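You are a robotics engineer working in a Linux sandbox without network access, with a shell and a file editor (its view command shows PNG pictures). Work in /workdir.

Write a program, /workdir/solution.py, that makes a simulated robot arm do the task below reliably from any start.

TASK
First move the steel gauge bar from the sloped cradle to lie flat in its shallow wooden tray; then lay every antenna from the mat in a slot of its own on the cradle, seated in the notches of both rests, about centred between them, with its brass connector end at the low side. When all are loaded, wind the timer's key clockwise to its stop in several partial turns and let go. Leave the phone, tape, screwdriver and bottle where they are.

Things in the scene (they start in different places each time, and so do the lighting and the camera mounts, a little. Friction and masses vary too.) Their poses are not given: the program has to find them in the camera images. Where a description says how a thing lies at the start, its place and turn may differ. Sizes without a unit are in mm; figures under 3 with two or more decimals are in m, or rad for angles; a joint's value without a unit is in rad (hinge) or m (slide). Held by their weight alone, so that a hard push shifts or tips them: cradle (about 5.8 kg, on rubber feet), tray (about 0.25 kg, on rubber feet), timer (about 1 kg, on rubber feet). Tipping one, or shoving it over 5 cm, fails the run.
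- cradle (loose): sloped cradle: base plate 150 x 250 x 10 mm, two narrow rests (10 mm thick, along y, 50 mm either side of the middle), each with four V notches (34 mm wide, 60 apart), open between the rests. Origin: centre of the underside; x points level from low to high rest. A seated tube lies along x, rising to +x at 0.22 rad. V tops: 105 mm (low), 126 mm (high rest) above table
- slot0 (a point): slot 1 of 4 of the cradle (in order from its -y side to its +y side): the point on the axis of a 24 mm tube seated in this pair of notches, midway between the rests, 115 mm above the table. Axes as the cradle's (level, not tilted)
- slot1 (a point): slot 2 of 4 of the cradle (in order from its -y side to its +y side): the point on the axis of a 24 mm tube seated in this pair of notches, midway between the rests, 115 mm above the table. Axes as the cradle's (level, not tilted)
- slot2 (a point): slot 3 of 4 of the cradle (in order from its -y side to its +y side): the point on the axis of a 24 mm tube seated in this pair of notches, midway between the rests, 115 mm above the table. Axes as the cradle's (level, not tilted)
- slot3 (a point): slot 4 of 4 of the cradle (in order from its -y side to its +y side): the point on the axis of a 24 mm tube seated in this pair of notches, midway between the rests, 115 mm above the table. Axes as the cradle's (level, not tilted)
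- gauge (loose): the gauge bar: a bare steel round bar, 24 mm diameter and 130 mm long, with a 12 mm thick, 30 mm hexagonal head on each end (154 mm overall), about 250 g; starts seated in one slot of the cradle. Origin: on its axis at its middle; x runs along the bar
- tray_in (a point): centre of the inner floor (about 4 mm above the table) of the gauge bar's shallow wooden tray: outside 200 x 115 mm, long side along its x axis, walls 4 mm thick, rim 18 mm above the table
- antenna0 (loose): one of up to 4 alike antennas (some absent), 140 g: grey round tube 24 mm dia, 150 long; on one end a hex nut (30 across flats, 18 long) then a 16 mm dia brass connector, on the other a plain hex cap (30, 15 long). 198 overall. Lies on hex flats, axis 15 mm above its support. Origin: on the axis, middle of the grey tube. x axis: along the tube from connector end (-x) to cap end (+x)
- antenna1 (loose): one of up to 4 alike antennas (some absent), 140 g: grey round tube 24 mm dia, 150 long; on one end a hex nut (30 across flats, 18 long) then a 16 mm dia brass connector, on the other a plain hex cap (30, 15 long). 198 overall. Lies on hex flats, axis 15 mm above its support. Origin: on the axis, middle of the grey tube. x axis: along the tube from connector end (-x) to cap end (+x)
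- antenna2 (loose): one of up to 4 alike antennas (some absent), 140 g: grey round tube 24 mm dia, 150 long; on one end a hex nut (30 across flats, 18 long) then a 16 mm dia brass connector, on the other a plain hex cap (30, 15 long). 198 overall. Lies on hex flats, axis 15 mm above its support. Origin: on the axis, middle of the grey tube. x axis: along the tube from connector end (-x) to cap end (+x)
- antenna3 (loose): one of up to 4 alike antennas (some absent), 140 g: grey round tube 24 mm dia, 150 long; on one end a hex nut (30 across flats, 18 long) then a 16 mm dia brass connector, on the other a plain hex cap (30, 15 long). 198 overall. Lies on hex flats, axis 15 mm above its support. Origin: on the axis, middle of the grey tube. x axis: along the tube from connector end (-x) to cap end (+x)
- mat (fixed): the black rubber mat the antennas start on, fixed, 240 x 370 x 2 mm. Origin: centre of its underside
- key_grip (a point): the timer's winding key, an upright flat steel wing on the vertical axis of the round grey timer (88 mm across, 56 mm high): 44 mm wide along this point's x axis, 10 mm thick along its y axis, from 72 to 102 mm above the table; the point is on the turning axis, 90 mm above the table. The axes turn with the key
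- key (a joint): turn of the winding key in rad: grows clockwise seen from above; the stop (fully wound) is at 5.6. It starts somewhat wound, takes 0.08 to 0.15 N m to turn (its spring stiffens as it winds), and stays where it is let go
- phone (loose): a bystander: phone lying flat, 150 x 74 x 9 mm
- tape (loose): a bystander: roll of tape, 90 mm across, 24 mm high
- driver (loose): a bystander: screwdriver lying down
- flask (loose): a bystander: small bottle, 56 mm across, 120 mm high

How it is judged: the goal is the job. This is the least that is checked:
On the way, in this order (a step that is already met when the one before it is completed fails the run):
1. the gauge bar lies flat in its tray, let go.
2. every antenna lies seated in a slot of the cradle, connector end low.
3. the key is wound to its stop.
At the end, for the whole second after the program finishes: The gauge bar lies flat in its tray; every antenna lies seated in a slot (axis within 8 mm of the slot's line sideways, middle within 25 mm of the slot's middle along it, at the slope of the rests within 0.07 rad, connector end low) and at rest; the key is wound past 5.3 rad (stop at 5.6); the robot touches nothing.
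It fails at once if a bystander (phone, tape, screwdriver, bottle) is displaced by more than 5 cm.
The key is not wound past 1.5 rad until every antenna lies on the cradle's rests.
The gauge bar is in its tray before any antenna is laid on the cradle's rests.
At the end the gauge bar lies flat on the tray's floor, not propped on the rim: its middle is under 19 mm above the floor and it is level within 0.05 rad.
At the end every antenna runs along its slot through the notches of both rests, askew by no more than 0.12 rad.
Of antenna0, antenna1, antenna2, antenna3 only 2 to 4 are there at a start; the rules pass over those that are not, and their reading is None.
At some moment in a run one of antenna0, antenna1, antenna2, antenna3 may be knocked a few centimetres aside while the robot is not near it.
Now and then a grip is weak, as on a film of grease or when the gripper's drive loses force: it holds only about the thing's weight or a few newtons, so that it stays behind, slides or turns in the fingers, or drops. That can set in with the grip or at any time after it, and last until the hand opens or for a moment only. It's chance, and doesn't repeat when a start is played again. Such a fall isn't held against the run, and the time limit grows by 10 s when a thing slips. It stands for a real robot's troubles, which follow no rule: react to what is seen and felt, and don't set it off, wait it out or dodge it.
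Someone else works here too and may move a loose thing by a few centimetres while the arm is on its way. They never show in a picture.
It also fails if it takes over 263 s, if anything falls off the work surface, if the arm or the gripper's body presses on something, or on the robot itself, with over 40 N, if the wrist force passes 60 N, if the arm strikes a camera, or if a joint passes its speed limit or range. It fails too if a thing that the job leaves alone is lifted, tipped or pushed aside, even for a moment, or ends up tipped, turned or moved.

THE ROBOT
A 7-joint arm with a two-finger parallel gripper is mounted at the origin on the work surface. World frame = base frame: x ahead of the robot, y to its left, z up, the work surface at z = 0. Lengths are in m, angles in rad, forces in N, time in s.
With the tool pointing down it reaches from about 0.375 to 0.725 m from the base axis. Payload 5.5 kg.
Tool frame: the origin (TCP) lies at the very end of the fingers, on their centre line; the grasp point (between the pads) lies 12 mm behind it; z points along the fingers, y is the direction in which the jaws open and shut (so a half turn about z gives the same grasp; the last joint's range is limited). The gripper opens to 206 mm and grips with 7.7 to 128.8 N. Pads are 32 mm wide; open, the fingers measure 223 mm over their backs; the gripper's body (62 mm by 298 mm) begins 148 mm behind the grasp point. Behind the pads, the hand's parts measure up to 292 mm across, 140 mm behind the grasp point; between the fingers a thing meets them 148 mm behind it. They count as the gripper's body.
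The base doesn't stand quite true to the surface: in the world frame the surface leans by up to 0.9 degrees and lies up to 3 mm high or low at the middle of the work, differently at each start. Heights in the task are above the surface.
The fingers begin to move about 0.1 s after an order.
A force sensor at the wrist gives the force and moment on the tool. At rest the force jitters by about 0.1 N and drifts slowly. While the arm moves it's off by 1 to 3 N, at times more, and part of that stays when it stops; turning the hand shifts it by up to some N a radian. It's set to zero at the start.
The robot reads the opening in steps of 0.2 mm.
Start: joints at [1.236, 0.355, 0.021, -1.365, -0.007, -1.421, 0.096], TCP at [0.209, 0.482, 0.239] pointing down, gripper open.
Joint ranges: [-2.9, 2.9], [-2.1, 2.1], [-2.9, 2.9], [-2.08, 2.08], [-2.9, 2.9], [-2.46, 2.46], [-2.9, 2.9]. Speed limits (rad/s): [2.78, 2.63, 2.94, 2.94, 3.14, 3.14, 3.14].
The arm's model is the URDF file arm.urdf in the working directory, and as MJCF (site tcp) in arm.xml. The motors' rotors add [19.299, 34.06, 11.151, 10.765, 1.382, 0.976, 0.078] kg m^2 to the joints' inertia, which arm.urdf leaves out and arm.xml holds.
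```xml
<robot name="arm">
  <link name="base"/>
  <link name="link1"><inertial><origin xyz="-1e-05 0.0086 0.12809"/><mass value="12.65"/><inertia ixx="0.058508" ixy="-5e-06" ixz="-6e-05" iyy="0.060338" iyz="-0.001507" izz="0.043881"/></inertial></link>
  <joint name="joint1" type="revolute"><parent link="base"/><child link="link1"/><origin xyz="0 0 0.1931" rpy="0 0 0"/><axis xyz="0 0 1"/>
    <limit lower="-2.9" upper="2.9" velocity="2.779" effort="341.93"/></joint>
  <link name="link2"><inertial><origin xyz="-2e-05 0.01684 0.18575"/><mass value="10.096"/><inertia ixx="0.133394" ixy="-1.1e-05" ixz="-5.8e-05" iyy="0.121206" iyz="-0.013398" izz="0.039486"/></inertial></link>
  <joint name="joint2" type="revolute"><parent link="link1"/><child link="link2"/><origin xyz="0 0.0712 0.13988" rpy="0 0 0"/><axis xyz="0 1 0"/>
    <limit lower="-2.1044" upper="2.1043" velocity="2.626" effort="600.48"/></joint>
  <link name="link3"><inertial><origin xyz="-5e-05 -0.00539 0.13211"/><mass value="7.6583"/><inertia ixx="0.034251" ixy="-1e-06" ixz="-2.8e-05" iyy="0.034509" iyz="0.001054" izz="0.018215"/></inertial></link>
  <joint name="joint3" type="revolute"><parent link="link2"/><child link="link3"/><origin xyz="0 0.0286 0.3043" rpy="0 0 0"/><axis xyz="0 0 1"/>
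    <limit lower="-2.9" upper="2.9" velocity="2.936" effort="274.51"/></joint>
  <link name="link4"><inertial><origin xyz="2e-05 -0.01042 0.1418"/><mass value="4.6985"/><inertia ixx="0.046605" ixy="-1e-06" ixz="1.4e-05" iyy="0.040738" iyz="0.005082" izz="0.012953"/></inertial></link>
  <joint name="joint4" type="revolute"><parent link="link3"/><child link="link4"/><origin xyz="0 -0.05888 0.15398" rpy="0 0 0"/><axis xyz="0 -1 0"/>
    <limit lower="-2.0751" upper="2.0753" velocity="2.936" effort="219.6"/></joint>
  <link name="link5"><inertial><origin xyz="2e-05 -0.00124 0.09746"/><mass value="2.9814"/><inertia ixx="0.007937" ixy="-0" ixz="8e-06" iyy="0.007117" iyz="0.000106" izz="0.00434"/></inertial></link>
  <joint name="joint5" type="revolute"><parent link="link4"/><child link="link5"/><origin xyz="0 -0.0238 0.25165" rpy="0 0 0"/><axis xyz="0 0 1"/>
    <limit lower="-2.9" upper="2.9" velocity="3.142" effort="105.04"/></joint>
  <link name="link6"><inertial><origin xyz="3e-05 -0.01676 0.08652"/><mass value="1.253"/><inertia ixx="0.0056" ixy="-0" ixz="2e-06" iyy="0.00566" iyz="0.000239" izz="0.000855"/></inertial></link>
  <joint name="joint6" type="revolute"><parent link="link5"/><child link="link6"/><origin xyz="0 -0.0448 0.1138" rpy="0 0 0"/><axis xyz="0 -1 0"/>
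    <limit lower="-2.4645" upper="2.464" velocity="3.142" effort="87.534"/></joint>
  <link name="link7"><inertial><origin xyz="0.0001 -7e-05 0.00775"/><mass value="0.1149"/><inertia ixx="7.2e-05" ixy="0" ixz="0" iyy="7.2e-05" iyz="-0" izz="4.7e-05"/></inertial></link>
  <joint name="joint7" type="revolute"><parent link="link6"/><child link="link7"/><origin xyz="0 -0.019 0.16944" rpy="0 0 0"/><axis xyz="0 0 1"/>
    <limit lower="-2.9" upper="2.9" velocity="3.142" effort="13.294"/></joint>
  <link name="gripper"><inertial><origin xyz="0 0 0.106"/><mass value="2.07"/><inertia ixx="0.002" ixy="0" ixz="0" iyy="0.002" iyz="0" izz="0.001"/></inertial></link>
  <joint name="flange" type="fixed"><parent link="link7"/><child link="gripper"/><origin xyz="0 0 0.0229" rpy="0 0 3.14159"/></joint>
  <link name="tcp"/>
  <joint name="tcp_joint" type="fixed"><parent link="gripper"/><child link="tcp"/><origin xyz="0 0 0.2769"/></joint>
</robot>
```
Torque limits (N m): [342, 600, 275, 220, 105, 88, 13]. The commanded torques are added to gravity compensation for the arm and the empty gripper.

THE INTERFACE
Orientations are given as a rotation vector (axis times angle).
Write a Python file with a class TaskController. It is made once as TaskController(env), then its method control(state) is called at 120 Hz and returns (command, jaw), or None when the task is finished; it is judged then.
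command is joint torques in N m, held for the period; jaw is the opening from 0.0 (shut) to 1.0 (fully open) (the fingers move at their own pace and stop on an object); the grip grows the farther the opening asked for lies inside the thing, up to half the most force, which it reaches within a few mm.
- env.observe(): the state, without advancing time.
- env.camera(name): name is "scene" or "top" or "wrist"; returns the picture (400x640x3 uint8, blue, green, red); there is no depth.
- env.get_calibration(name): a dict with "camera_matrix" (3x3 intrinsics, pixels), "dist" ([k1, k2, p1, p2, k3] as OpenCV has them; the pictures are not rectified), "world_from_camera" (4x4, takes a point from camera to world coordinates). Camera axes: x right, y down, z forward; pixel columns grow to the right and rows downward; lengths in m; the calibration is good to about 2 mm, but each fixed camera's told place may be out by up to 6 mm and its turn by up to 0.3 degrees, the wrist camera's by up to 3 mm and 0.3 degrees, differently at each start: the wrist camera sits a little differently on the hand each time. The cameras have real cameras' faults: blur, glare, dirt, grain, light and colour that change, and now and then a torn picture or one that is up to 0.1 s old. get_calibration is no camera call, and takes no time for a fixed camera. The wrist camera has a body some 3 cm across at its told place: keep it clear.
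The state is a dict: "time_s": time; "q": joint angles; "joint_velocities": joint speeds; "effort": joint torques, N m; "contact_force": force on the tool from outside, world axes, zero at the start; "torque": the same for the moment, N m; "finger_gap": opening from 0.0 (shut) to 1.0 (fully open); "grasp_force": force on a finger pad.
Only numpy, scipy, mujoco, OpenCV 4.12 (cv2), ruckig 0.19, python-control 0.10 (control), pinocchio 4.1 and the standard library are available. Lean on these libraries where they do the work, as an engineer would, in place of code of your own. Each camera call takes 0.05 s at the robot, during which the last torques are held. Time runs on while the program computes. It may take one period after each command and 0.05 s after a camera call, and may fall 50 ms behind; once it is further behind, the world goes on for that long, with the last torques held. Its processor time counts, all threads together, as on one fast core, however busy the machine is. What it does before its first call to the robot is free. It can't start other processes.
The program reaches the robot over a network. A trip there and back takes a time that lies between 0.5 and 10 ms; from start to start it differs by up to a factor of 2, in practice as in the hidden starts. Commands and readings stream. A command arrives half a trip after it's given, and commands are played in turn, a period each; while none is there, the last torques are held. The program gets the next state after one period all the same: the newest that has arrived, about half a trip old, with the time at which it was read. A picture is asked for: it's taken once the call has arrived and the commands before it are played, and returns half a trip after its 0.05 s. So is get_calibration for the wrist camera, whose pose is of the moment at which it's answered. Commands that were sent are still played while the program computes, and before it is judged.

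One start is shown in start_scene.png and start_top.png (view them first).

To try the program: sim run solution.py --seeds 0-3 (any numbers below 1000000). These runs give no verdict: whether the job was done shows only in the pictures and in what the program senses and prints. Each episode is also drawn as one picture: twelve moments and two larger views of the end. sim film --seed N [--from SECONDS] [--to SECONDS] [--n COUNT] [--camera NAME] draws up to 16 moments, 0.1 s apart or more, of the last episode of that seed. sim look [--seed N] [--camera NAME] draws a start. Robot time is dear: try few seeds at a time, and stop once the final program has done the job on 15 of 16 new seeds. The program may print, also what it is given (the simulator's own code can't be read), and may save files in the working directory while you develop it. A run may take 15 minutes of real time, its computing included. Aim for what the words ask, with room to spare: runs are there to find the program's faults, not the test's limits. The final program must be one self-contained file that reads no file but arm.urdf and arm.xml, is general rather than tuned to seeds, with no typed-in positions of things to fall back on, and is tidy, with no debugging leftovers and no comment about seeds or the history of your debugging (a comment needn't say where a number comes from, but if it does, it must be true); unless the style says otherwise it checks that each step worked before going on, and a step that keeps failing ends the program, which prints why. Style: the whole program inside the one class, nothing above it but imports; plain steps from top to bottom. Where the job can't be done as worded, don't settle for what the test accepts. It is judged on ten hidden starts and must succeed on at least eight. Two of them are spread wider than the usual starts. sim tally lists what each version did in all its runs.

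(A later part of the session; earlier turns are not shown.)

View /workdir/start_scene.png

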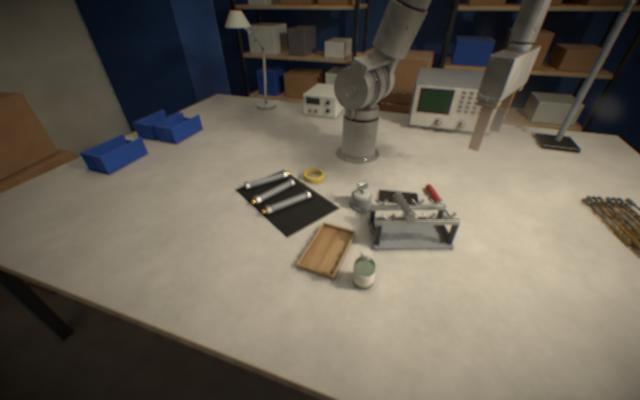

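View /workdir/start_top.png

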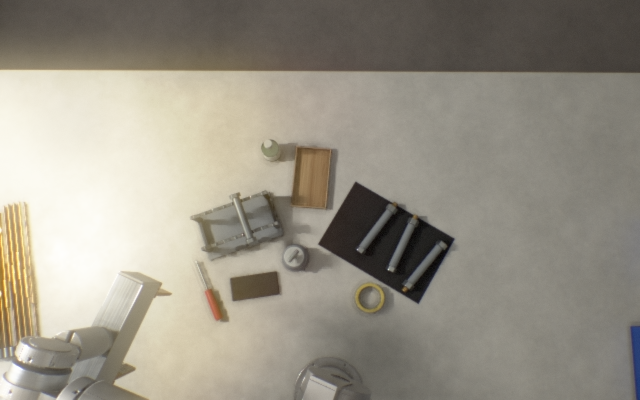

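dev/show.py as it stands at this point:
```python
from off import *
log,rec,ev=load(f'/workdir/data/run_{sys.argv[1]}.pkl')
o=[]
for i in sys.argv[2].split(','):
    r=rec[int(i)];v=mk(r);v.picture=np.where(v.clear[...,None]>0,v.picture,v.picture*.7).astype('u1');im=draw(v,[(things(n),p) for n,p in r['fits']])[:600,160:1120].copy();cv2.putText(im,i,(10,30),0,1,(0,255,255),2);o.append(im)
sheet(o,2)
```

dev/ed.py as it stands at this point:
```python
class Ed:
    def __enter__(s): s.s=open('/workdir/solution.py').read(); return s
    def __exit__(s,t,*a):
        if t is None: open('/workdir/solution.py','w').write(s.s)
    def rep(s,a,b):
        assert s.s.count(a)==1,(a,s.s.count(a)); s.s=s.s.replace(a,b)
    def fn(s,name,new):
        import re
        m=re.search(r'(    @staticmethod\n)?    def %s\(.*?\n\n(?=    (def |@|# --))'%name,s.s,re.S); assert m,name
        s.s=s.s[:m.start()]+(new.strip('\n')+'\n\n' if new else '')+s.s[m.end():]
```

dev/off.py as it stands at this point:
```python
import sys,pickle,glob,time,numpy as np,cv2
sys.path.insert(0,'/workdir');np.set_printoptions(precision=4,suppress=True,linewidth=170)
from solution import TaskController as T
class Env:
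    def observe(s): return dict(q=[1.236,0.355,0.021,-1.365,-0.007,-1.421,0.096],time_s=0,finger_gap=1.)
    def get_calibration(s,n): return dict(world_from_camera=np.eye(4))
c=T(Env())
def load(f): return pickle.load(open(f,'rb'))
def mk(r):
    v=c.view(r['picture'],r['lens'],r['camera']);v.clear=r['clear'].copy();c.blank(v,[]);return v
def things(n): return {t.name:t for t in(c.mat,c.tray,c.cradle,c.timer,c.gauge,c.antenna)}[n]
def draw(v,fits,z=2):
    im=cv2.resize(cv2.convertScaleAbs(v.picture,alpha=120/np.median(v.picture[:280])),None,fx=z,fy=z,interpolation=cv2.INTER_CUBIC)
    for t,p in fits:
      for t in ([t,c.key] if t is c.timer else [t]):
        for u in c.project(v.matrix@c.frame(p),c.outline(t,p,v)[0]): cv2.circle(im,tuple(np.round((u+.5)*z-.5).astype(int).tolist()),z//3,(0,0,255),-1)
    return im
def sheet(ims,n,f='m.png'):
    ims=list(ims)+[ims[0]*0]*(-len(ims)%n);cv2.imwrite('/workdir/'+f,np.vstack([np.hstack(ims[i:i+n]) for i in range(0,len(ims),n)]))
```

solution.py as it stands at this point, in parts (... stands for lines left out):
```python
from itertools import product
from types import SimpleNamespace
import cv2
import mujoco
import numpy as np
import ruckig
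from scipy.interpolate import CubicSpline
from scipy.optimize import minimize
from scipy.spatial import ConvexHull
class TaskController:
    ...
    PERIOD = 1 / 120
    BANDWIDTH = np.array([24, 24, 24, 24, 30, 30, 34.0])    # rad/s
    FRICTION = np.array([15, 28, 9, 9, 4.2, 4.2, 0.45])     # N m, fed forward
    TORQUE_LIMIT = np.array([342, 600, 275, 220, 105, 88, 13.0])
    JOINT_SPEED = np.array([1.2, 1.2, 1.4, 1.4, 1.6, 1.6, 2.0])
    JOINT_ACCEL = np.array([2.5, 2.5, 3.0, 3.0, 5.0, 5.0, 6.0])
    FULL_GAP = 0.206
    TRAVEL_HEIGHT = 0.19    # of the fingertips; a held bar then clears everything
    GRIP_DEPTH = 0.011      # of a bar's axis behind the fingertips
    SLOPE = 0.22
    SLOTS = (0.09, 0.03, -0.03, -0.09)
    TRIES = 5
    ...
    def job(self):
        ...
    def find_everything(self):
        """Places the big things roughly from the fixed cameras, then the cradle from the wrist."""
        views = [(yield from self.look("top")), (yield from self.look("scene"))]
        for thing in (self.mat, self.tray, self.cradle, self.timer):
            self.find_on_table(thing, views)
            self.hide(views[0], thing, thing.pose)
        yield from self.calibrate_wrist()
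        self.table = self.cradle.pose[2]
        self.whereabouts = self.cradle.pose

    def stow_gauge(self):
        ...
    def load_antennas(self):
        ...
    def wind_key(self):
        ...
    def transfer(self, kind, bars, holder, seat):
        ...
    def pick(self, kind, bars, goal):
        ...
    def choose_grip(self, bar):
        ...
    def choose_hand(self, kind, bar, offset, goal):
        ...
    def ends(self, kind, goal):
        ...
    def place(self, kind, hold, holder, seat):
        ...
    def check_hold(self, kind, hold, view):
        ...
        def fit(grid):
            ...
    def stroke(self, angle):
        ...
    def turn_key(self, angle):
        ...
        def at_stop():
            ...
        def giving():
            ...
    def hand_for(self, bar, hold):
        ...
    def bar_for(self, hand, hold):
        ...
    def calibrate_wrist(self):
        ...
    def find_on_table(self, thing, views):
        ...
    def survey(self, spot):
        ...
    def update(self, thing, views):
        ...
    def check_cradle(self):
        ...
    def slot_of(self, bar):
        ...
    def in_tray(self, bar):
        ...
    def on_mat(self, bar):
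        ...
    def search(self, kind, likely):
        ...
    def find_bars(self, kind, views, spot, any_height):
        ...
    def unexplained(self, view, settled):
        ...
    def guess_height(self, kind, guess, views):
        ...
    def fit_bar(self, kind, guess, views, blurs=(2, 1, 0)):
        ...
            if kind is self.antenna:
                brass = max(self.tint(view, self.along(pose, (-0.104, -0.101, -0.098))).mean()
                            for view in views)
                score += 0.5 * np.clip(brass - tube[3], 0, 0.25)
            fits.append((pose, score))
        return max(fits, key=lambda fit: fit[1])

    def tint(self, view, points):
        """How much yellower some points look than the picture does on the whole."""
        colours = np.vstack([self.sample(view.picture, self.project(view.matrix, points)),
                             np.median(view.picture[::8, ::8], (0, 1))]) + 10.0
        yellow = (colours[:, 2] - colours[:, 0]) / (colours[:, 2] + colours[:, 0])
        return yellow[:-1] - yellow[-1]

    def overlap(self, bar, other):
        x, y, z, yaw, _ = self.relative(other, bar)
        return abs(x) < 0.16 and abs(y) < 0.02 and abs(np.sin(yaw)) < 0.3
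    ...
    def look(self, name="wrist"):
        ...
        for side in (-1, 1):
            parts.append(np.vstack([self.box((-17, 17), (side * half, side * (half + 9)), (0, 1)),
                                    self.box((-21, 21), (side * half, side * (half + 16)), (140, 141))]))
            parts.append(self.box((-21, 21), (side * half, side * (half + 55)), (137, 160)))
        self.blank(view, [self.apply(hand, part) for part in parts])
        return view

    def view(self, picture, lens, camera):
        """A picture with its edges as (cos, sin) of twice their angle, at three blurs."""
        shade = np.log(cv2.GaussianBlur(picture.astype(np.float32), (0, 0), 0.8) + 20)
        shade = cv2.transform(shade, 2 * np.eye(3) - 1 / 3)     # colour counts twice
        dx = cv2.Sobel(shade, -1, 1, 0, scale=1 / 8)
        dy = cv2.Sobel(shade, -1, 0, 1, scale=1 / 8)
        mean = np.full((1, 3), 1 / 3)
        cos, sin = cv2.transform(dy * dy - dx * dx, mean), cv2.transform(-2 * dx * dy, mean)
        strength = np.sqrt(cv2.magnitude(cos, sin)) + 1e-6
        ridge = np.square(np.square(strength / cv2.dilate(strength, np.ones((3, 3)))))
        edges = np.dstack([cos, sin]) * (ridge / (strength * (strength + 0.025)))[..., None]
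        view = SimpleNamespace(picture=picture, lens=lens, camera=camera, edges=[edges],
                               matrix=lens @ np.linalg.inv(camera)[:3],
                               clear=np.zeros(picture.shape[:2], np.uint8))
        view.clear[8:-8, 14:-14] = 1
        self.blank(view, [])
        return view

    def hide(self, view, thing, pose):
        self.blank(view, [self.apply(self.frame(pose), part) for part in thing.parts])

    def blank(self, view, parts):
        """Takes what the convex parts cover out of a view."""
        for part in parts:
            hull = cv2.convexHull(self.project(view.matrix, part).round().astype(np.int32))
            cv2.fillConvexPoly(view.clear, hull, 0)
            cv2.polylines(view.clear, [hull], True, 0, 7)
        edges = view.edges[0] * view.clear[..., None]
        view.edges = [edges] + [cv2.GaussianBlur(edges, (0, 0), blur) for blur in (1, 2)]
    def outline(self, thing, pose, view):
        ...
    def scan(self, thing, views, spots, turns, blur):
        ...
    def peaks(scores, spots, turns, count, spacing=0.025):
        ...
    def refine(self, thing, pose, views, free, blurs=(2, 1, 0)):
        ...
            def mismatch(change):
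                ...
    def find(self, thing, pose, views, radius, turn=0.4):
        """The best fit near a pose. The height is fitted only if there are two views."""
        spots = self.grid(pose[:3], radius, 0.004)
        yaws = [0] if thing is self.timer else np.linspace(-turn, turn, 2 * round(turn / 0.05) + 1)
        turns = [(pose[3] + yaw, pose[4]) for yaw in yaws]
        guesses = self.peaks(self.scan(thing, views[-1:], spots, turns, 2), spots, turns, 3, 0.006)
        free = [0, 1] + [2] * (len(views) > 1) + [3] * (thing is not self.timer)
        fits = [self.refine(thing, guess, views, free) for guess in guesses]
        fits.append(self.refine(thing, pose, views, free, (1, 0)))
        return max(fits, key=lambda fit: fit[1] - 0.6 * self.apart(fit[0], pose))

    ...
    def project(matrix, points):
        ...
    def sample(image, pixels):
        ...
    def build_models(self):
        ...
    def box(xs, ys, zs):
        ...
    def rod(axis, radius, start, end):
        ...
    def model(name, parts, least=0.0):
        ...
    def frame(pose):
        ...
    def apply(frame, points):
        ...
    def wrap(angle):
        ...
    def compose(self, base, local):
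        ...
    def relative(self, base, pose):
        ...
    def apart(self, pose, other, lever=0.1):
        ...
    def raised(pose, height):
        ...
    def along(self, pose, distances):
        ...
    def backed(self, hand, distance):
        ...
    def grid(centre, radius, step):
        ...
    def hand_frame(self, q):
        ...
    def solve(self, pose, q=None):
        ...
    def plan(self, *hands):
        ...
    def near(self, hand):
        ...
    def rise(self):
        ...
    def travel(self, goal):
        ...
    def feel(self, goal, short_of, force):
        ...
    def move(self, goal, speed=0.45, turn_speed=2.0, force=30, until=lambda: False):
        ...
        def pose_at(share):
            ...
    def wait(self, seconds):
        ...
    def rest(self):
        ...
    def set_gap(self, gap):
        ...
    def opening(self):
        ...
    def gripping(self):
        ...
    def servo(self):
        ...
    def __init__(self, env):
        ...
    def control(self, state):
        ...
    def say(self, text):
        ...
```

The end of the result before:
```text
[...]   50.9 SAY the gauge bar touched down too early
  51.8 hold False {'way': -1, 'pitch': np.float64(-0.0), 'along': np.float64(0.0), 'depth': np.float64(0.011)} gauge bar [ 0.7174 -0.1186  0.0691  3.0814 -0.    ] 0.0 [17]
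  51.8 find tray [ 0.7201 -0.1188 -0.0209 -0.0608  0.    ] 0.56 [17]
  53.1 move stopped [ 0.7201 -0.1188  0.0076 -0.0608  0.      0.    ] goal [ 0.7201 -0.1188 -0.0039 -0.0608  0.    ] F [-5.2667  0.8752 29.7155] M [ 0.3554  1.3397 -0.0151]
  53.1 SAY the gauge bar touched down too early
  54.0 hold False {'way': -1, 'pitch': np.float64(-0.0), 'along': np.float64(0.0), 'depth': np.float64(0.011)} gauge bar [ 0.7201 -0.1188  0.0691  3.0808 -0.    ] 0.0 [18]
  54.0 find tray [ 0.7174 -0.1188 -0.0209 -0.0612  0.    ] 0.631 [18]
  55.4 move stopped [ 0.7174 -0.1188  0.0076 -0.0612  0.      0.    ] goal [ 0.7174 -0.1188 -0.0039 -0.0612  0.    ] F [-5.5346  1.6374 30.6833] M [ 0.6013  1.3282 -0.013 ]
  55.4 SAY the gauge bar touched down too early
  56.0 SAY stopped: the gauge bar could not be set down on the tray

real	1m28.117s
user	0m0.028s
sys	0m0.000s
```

```bash
cd /workdir; grep -v "hold\|table" data/run_07f47f71.txt | head -42; python dev/show.py 7da1e480 9,10,14,8; cp m.png m2.png;  python dev/show.py 07f47f71 8,9,10,11
```

View /workdir/m2.png

View /workdir/m.png

```text
   5.7 find cradle [0.6358 0.166  0.     0.2371 0.    ] 0.259 [2]
   5.7 find cradle [0.6616 0.1723 0.     3.3754 0.    ] 0.148 [2]
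   8.4 find cradle [ 0.6381  0.1691 -0.0001  0.2294  0.    ] 0.23 [3]
   8.4 find cradle [ 0.6638  0.1752 -0.0001  3.3751  0.    ] 0.151 [3]
   8.4 mount [0.0803 0.0221 0.256 ]
  11.8 find cradle [ 0.6368  0.1662 -0.0013  0.2343  0.    ] 0.187 [4, 5]
  11.8    bar gauge bar [0.6441 0.1363 0.1092 0.2094 0.1601] 0.324
  11.8    bar gauge bar [0.6432 0.138  0.1148 0.2317 0.2194] 0.366
  11.8 bars gauge bar [0.6432 0.138  0.1148 0.2317 0.2194] 0.0 [4, 5]
  14.8 find gauge bar [0.643  0.1376 0.1148 0.2333 0.2194] 0.419 [6]
  20.9 find tray [ 0.6562 -0.0387  0.      0.0015  0.    ] 0.59 [7]
  20.9 SAY the tray is not quite where it was
  23.7 find tray [ 0.6564 -0.0386  0.      0.0015  0.    ] 0.68 [8]
  26.6 move stopped [ 0.6564 -0.0386  0.0074  0.0015  0.      0.    ] goal [ 0.6564 -0.0386 -0.003   0.0015  0.    ] F [-1.4071 -0.2914 10.4731] M [ 0.124   0.4611 -0.0012]
  30.6 find tray [ 0.6565 -0.0381 -0.0183  0.0003  0.    ] 0.573 [9, 10]
  30.6    bar gauge bar [ 0.6574 -0.0396  0.0106  3.1436 -0.0067] 0.335
  30.6    bar gauge bar [ 0.6486 -0.0306  0.0783  3.0369  0.1543] 0.222
  30.6    bar gauge bar [ 0.663  -0.0362  0.0615 -0.0118  0.1532] 0.281
  30.6    bar gauge bar [ 0.6586 -0.0691  0.0721  3.1443  0.1027] 0.236
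  30.6    bar antenna [ 0.6592 -0.0391  0.0075  6.2714  0.1305] 0.317
  30.6 bars gauge bar [ 0.6574 -0.0396  0.0106  3.1436 -0.0067] 0.0 [9, 10]
  30.6 bars gauge bar [ 0.6586 -0.0691  0.0721  3.1443  0.1027] 0.0 [9, 10]
  34.1 find gauge bar [ 0.6928  0.0075  0.0106  3.1449 -0.0067] 0.443 [11]
  34.1 SAY the gauge bar has moved
  37.1 find gauge bar [ 0.6817  0.0022  0.0106  3.143  -0.0067] 0.387 [12]
  37.1 SAY the gauge bar has moved
  38.0 find gauge bar [ 0.6827  0.0023  0.0106  3.1386 -0.0067] 0.383 [13]
  39.0 move stopped [ 0.6826  0.0023  0.0276 -0.003   0.0067  0.    ] goal [ 0.6827  0.0023  0.0076 -0.003   0.0067] F [-2.2697  2.3508 18.4551] M [ 0.0091  0.4972 -0.0382]
  39.3 SAY the fingers met something beside the gauge bar
  43.3 find tray [ 0.6565 -0.0378 -0.0194  0.0015  0.    ] 0.594 [14, 15]
  43.3    bar gauge bar [ 0.6577 -0.0399  0.011   3.1371  0.0085] 0.335
  43.3    bar gauge bar [ 0.6489 -0.0338  0.0837 -0.0099  0.0453] 0.294
  43.3    bar gauge bar [ 0.6645 -0.0407  0.0924  3.0441 -0.4147] 0.227
  43.3    bar gauge bar [ 0.6583 -0.0686  0.0655  3.1378  0.0204] 0.261
  43.3    bar antenna [ 0.6607 -0.0397  0.0091  6.2876  0.038 ] 0.382
  43.3 bars gauge bar [ 0.6583 -0.0686  0.0655  3.1378  0.0204] 0.0 [14, 15]
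  46.7 find gauge bar [ 0.6777 -0.0692  0.0655  3.139   0.0204] 0.242 [16]
  46.7 SAY the gauge bar has moved
  49.2 find gauge bar [ 0.6775 -0.0706  0.0655  3.1678  0.0204] 0.277 [17]
  52.3 SAY the fingers did not close on the gauge bar
  56.6 find tray [ 0.6566 -0.0377 -0.0194  0.0009  0.    ] 0.588 [18, 19]
  56.6    bar gauge bar [ 0.6562 -0.0428  0.0229 -0.0074  0.0338] 0.36
```

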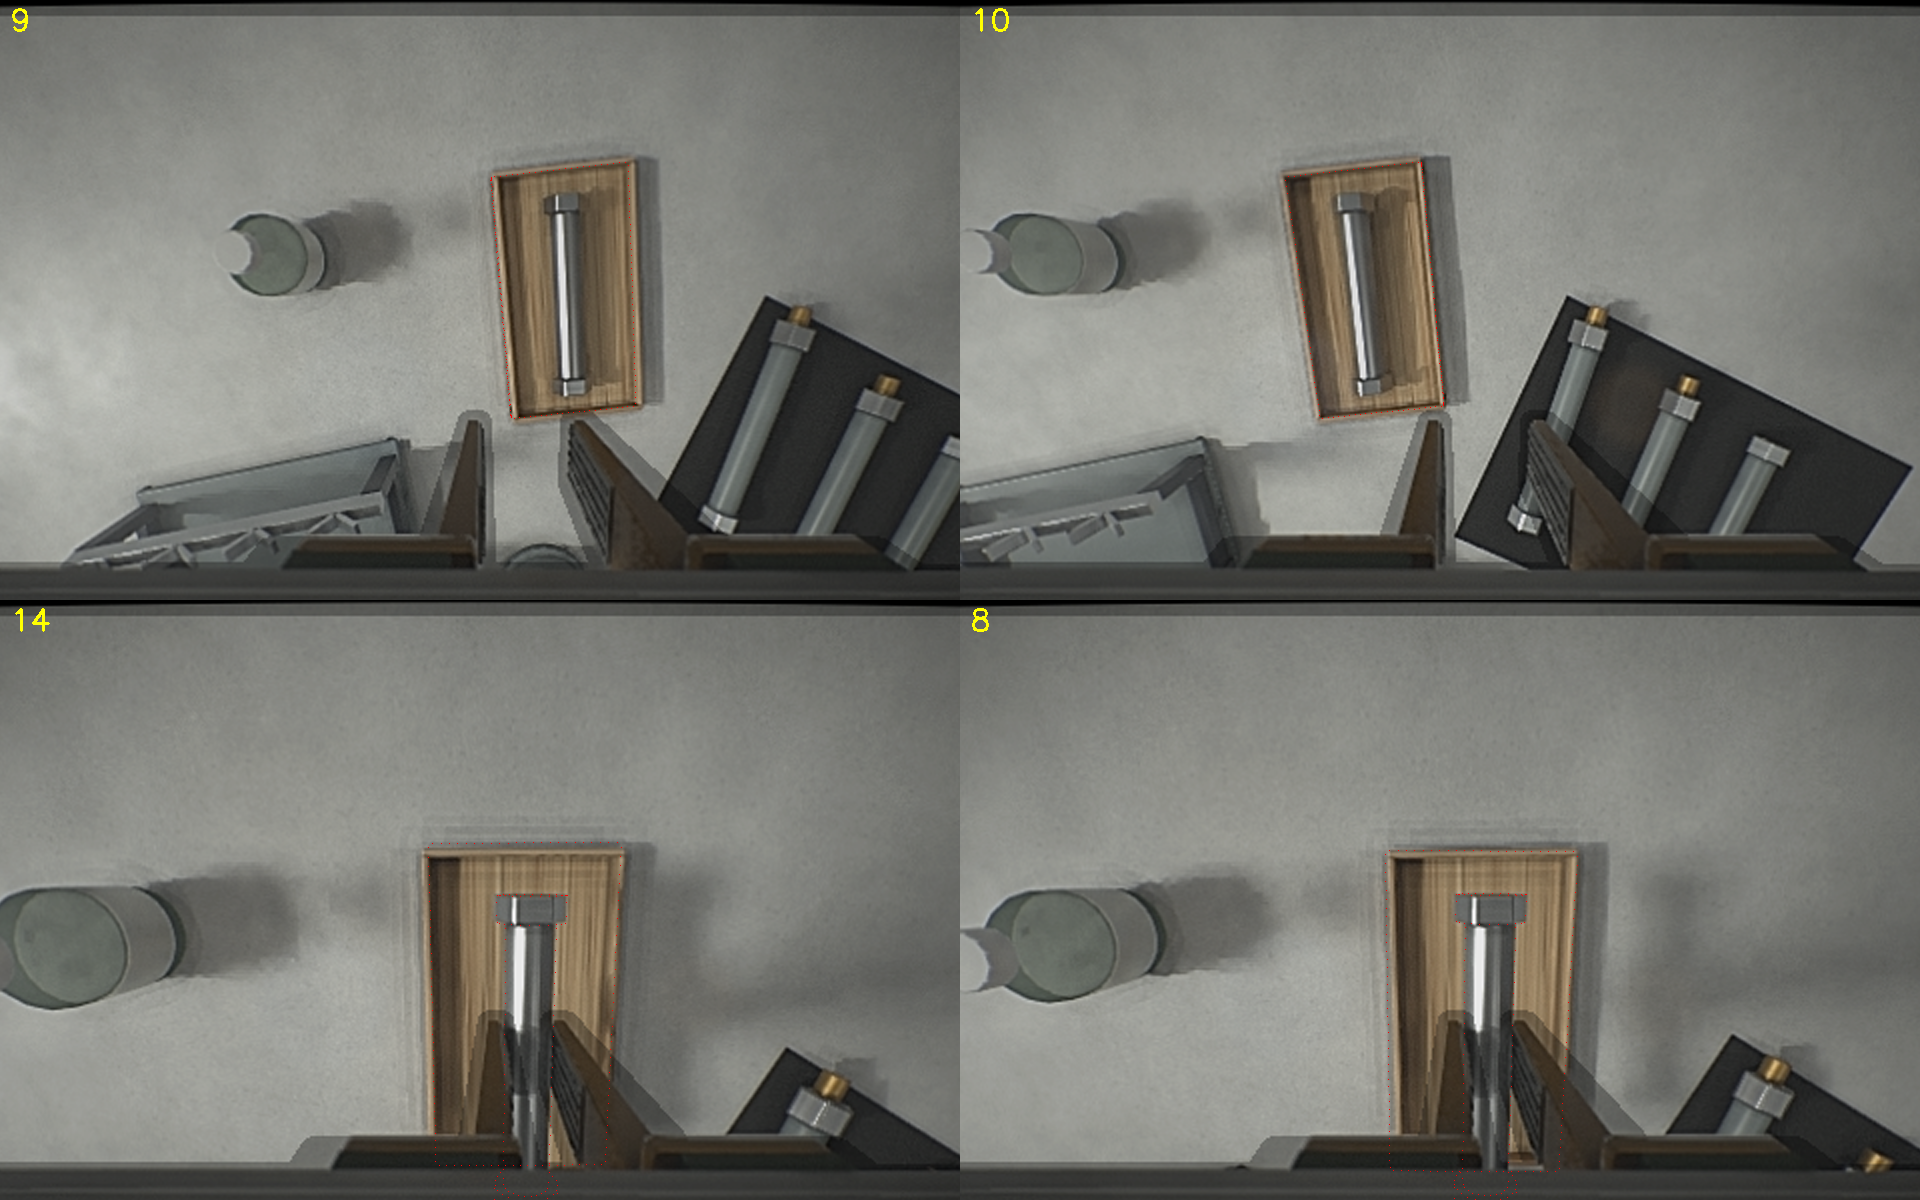

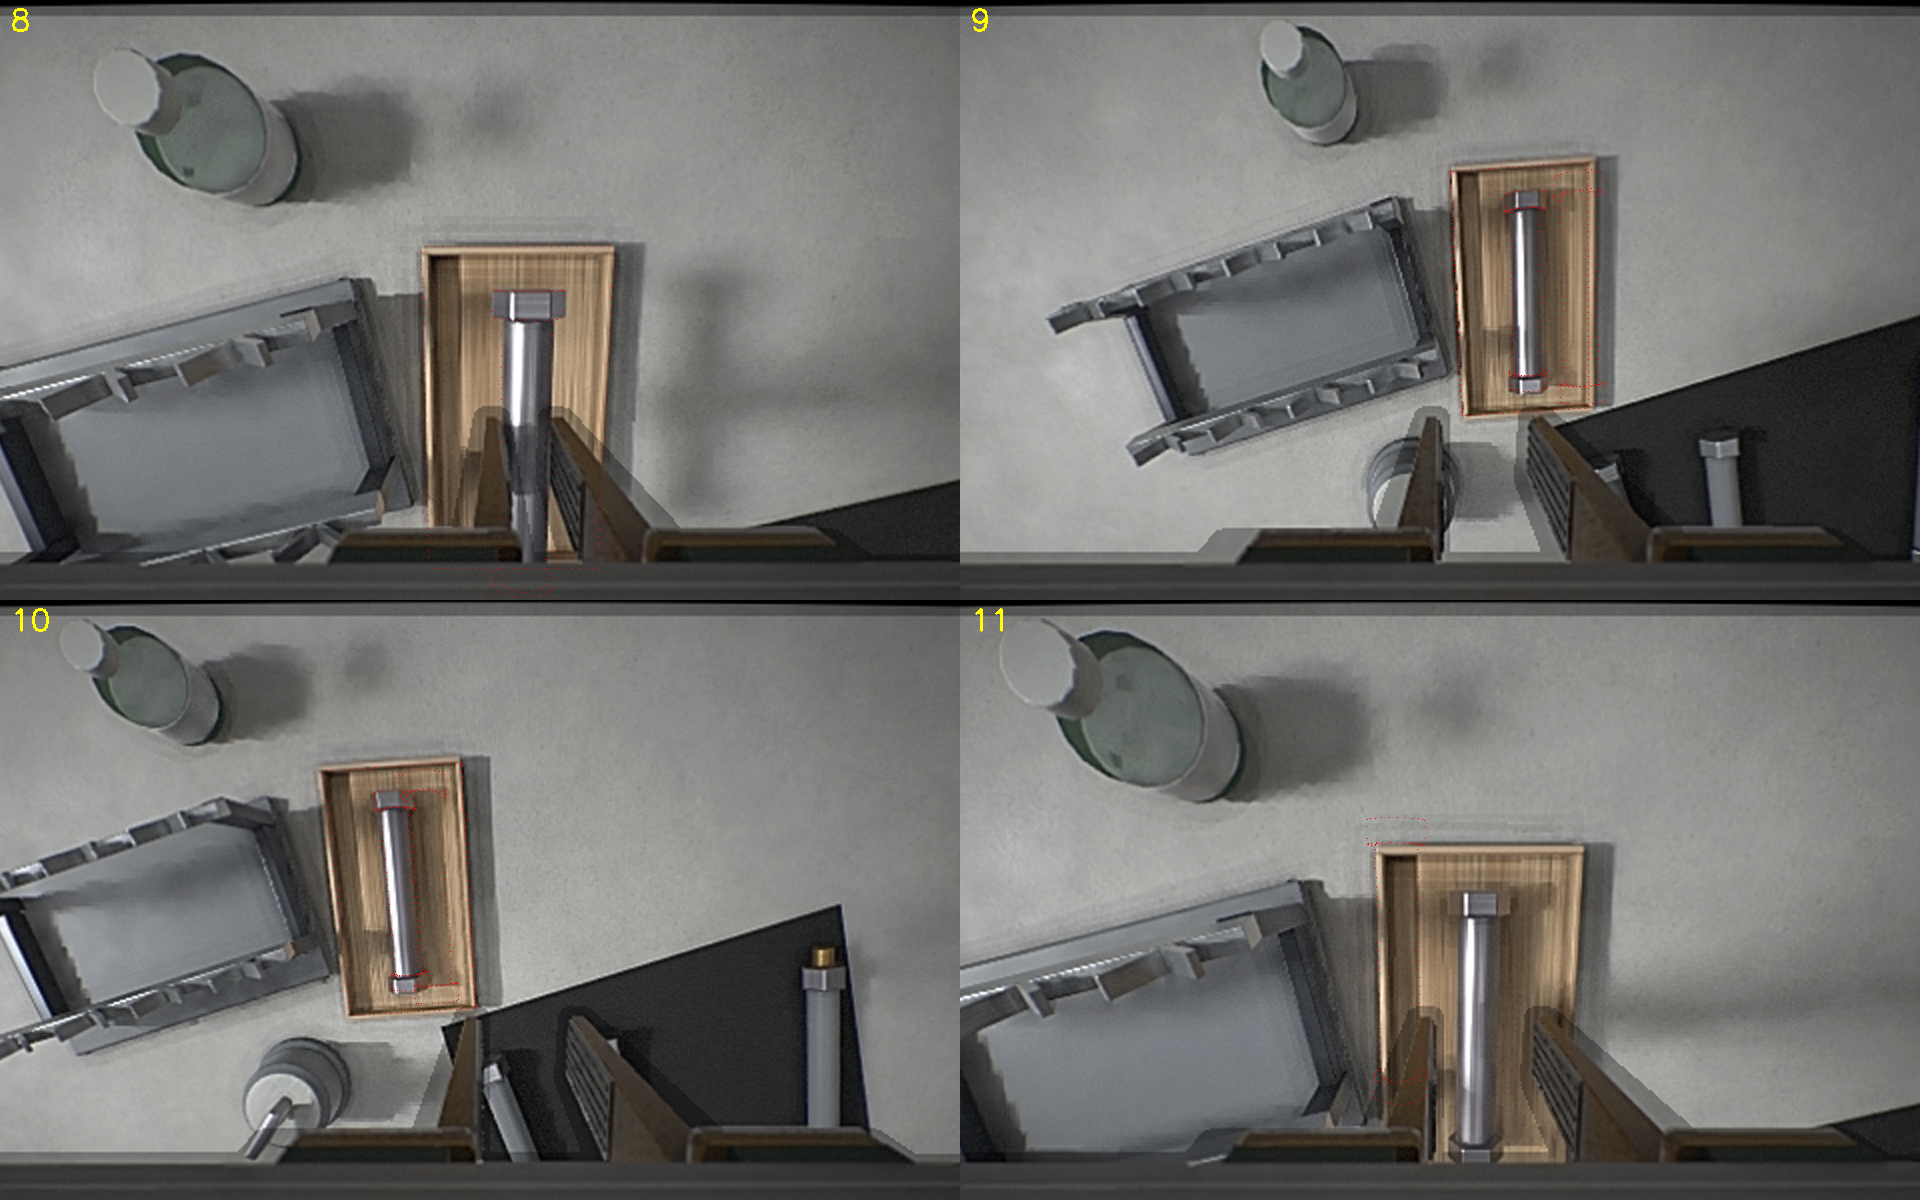

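```bash
cd /workdir; mkdir -p data/old; cp data/run_*.pkl data/old/; cd dev; python - <<'E'
from ed import Ed
with Ed() as e:
    e.fn('view','''
    def view(self, picture, lens, camera):
        """A picture with its edges as (cos, sin) of twice their angle, at three blurs.
        Wood counts as one flat colour, so that its grain and the shadows on it give no edges."""
        shade = np.log(cv2.GaussianBlur(picture.astype(np.float32), (0, 0), 0.8) + 20)
        yellow = cv2.GaussianBlur(shade[..., 2] - shade[..., 0], (0, 0), 0.6)
        yellow -= np.median(yellow[:280:4, ::4])
        wood = np.clip((yellow - 0.08) / 0.22, 0, 1)
        shade = np.dstack([shade, wood * WK])
        dx = cv2.Sobel(shade, -1, 1, 0, scale=1 / 8)
        dy = cv2.Sobel(shade, -1, 0, 1, scale=1 / 8)
        mean, plain = np.array([[1, 1, 1, 0]]) / 3, np.square(1 - wood)
        cos, sin = (plain * cv2.transform(term, mean) + term[..., 3]
                    for term in (dy * dy - dx * dx, -2 * dx * dy))
        strength = np.sqrt(cv2.magnitude(cos, sin)) + 1e-6
        ridge = np.square(np.square(strength / cv2.dilate(strength, np.ones((3, 3)))))
        edges = np.dstack([cos, sin]) * (ridge / (strength * (strength + SAT)))[..., None]
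        view = SimpleNamespace(picture=picture, lens=lens, camera=camera, edges=[edges],
                               yellow=yellow, matrix=lens @ np.linalg.inv(camera)[:3],
                               clear=np.zeros(picture.shape[:2], np.uint8))
        view.clear[8:-8, 14:-14] = 1
        self.blank(view, [])
        return view
''')
    e.fn('tint','''
    def tint(self, view, points):
        """How much yellower some points look than the picture does on the whole."""
        return self.sample(view.yellow, self.project(view.matrix, points)) / 2
''')
    e.rep("[2] * (len(views) > 1)","[2] * (len(views) > 1 and thing is not self.tray)")
    e.rep("self.table = self.cradle.pose[2]","self.table = self.tray.pose[2] = self.timer.pose[2] = self.cradle.pose[2]")
    e.rep("\n\nclass Task","\nWK=.5;SAT=.025\n\nclass Task")
E
cat > t4.py <<'E'
from off import *
import solution
def setk(k):
    for n in('cradle','tray','mat','timer','gauge'): getattr(c,n).pose=None if k[n] is None else k[n].copy()
    c.table=k['table'];c.seated={}
def cands(kind,v,spot,ah):
    L=[]
    def spy(k,*a):
        x=T.fit_bar(c,k,*a)
        if k is kind:L.append(x)
        return x
    c.fit_bar=spy;b=c.find_bars(kind,v,spot,ah);seen=[]
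    for p,s in sorted(L,key=lambda x:-x[1]):
        if not any(c.overlap(p,q) for q,_ in seen):seen.append((p,s))
    return ' '.join('%.2f%s(z%.0f p%.2f)'%(s,'*'*any(p is q for q in b),1000*(p[2]-c.table),p[4]) for p,s in seen[:5]),b
base=[(t,t.lengths.copy()) for t in(c.gauge,c.antenna)]
for tw in(1,.5):
  for t,l in base: t.lengths=l*np.where(abs(t.tangents[:,0])>.9,tw,1)
  print('tw',tw)
  for tag,ids in(('03b6e87f',(9,10)),('7da1e480',(9,10)),('07f47f71',(9,10)),('07f47f71',(14,15)),('03b6e87f',(4,5)),('7da1e480',(4,5)),('07f47f71',(4,5)),('03b6e87f',(11,12))):
    r=load(f'data/old/run_{tag}.pkl')[1];setk(r[ids[1]]['know']);c.gauge.pose=None;c.tray.pose[2]=c.table;v=[mk(r[i]) for i in ids]
    th=c.cradle if ids[0]==4 else c.tray
    p,s=c.find(th,th.pose,v,.07);d=p-th.pose;th.pose=p
    t,b=cands(c.antenna,v,c.mat.pose,False) if ids[0]==11 else cands(c.gauge,v,th.pose,True)
    print(tag,d[[0,1,3]],round(s,2),t,c.relative(p,b[0]) if b else '')
r=load(f'data/old/run_7da1e480.pkl')[1];o=[]
for v in (mk(r[9]),mk(r[4]),mk(r[0])):
    o+=[v.picture,cv2.cvtColor((np.hypot(*v.edges[0].transpose(2,0,1))*255).astype('u1'),8)]
sheet(o,2)
E
cd ..; python dev/t4.py
```

View /workdir/m.png

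```text
tw 1
03b6e87f [-0.0025 -0.0006  0.0005] 0.65 0.42(z20 p-0.05) 0.39(z18 p-0.01) 0.37(z18 p0.01) 0.23(z93 p-0.23) 0.13(z49 p0.54) 
7da1e480 [-0.0014 -0.004   0.0215] 0.47 0.45(z12 p0.01) 0.39*(z18 p0.00) 0.35(z14 p0.06) 0.25(z86 p0.32) 0.17(z107 p0.09) [0.0015 0.0043 0.0179 3.1122 0.0042]
07f47f71 [ 0.0006 -0.0022 -0.0039] 0.51 0.41(z22 p-0.01) 0.19(z79 p-0.03) 0.16(z136 p-0.12) 0.16(z102 p0.07) 0.14(z16 p0.17) 
07f47f71 [ 0.0005 -0.0028 -0.0044] 0.52 0.41*(z21 p-0.00) 0.39(z9 p-0.08) 0.20(z79 p0.04) 0.17(z61 p0.46) 0.17(z141 p-0.04) [-0.0004  0.0027  0.0212  0.0001 -0.0044]
03b6e87f [ 0.0001  0.0004 -0.0007] 0.21 0.35*(z115 p0.21) 0.16(z115 p-0.37) 0.14(z24 p0.14) 0.13(z99 p0.29) 0.13(z61 p-0.65) [ 0.0003 -0.0306  0.1133 -0.0014  0.2139]
7da1e480 [ 0.0002 -0.0014 -0.0005] 0.18 0.32*(z114 p0.22) 0.13(z19 p0.12) 0.13(z35 p0.53) 0.06(z93 p0.05) 0.02(z17 p0.38) [-0.0002 -0.0299  0.1147 -0.0035  0.2219]
07f47f71 [-0.0001 -0.0014  0.0052] 0.19 0.36*(z115 p0.22) 0.21(z20 p0.10) 0.11(z106 p0.56) 0.11(z24 p0.24) 0.10(z97 p-0.25) [-0.0004 -0.0289  0.1163 -0.0023  0.221 ]
03b6e87f [ 0.0017  0.0037 -0.0081] 0.46 0.62*(z20 p0.01) 0.62*(z20 p-0.02) 0.60*(z19 p-0.04) 0.59*(z20 p0.02) [ 0.0381 -0.1565  0.0196  2.6919  0.0085]
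tw 0.5
03b6e87f [-0.0025 -0.0006  0.0005] 0.65 0.37*(z21 p0.00) 0.27(z18 p0.01) 0.20(z45 p-0.43) 0.19(z93 p-0.24) 0.08(z147 p0.63) [0.0031 0.0005 0.0205 3.136  0.0024]
7da1e480 [-0.0014 -0.004   0.0215] 0.47 0.33*(z18 p-0.00) 0.32(z9 p-0.12) 0.31(z12 p-0.01) 0.17(z99 p0.16) 0.14(z62 p-0.18) [ 0.0018  0.0042  0.0178  3.1125 -0.0026]
07f47f71 [ 0.0006 -0.0022 -0.0039] 0.51 0.36(z22 p0.02) 0.15(z121 p0.14) 0.14(z60 p0.64) 0.10(z147 p-0.32) 0.09(z53 p-0.50) 
07f47f71 [ 0.0005 -0.0028 -0.0044] 0.52 0.36(z22 p0.01) 0.18(z123 p0.14) 0.12(z62 p0.70) 0.11(z68 p-0.32) 0.09(z16 p-0.08) 
03b6e87f [ 0.0001  0.0004 -0.0007] 0.21 0.34*(z115 p0.21) 0.14(z113 p-0.34) 0.13(z24 p0.12) 0.13(z114 p0.12) 0.10(z73 p0.11) [ 0.0004 -0.0306  0.1132 -0.0013  0.2133]
7da1e480 [ 0.0002 -0.0014 -0.0005] 0.18 0.30*(z114 p0.22) 0.26(z33 p0.33) 0.14(z99 p-0.19) 0.10(z88 p-0.17) 0.09(z82 p-0.38) [-0.0002 -0.03    0.1144 -0.0047  0.2181]
07f47f71 [-0.0001 -0.0014  0.0052] 0.19 0.36*(z115 p0.21) 0.19(z21 p0.03) 0.16(z89 p-0.19) 0.16(z96 p-0.18) 0.12(z100 p-0.16) [-0.0004 -0.029   0.1159 -0.0029  0.2133]
03b6e87f [ 0.0017  0.0037 -0.0081] 0.46 0.58*(z19 p0.01) 0.57*(z20 p-0.02) 0.55*(z20 p-0.04) 0.54*(z20 p0.02) [ 0.0382 -0.1565  0.0194  2.6939  0.0141]
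```

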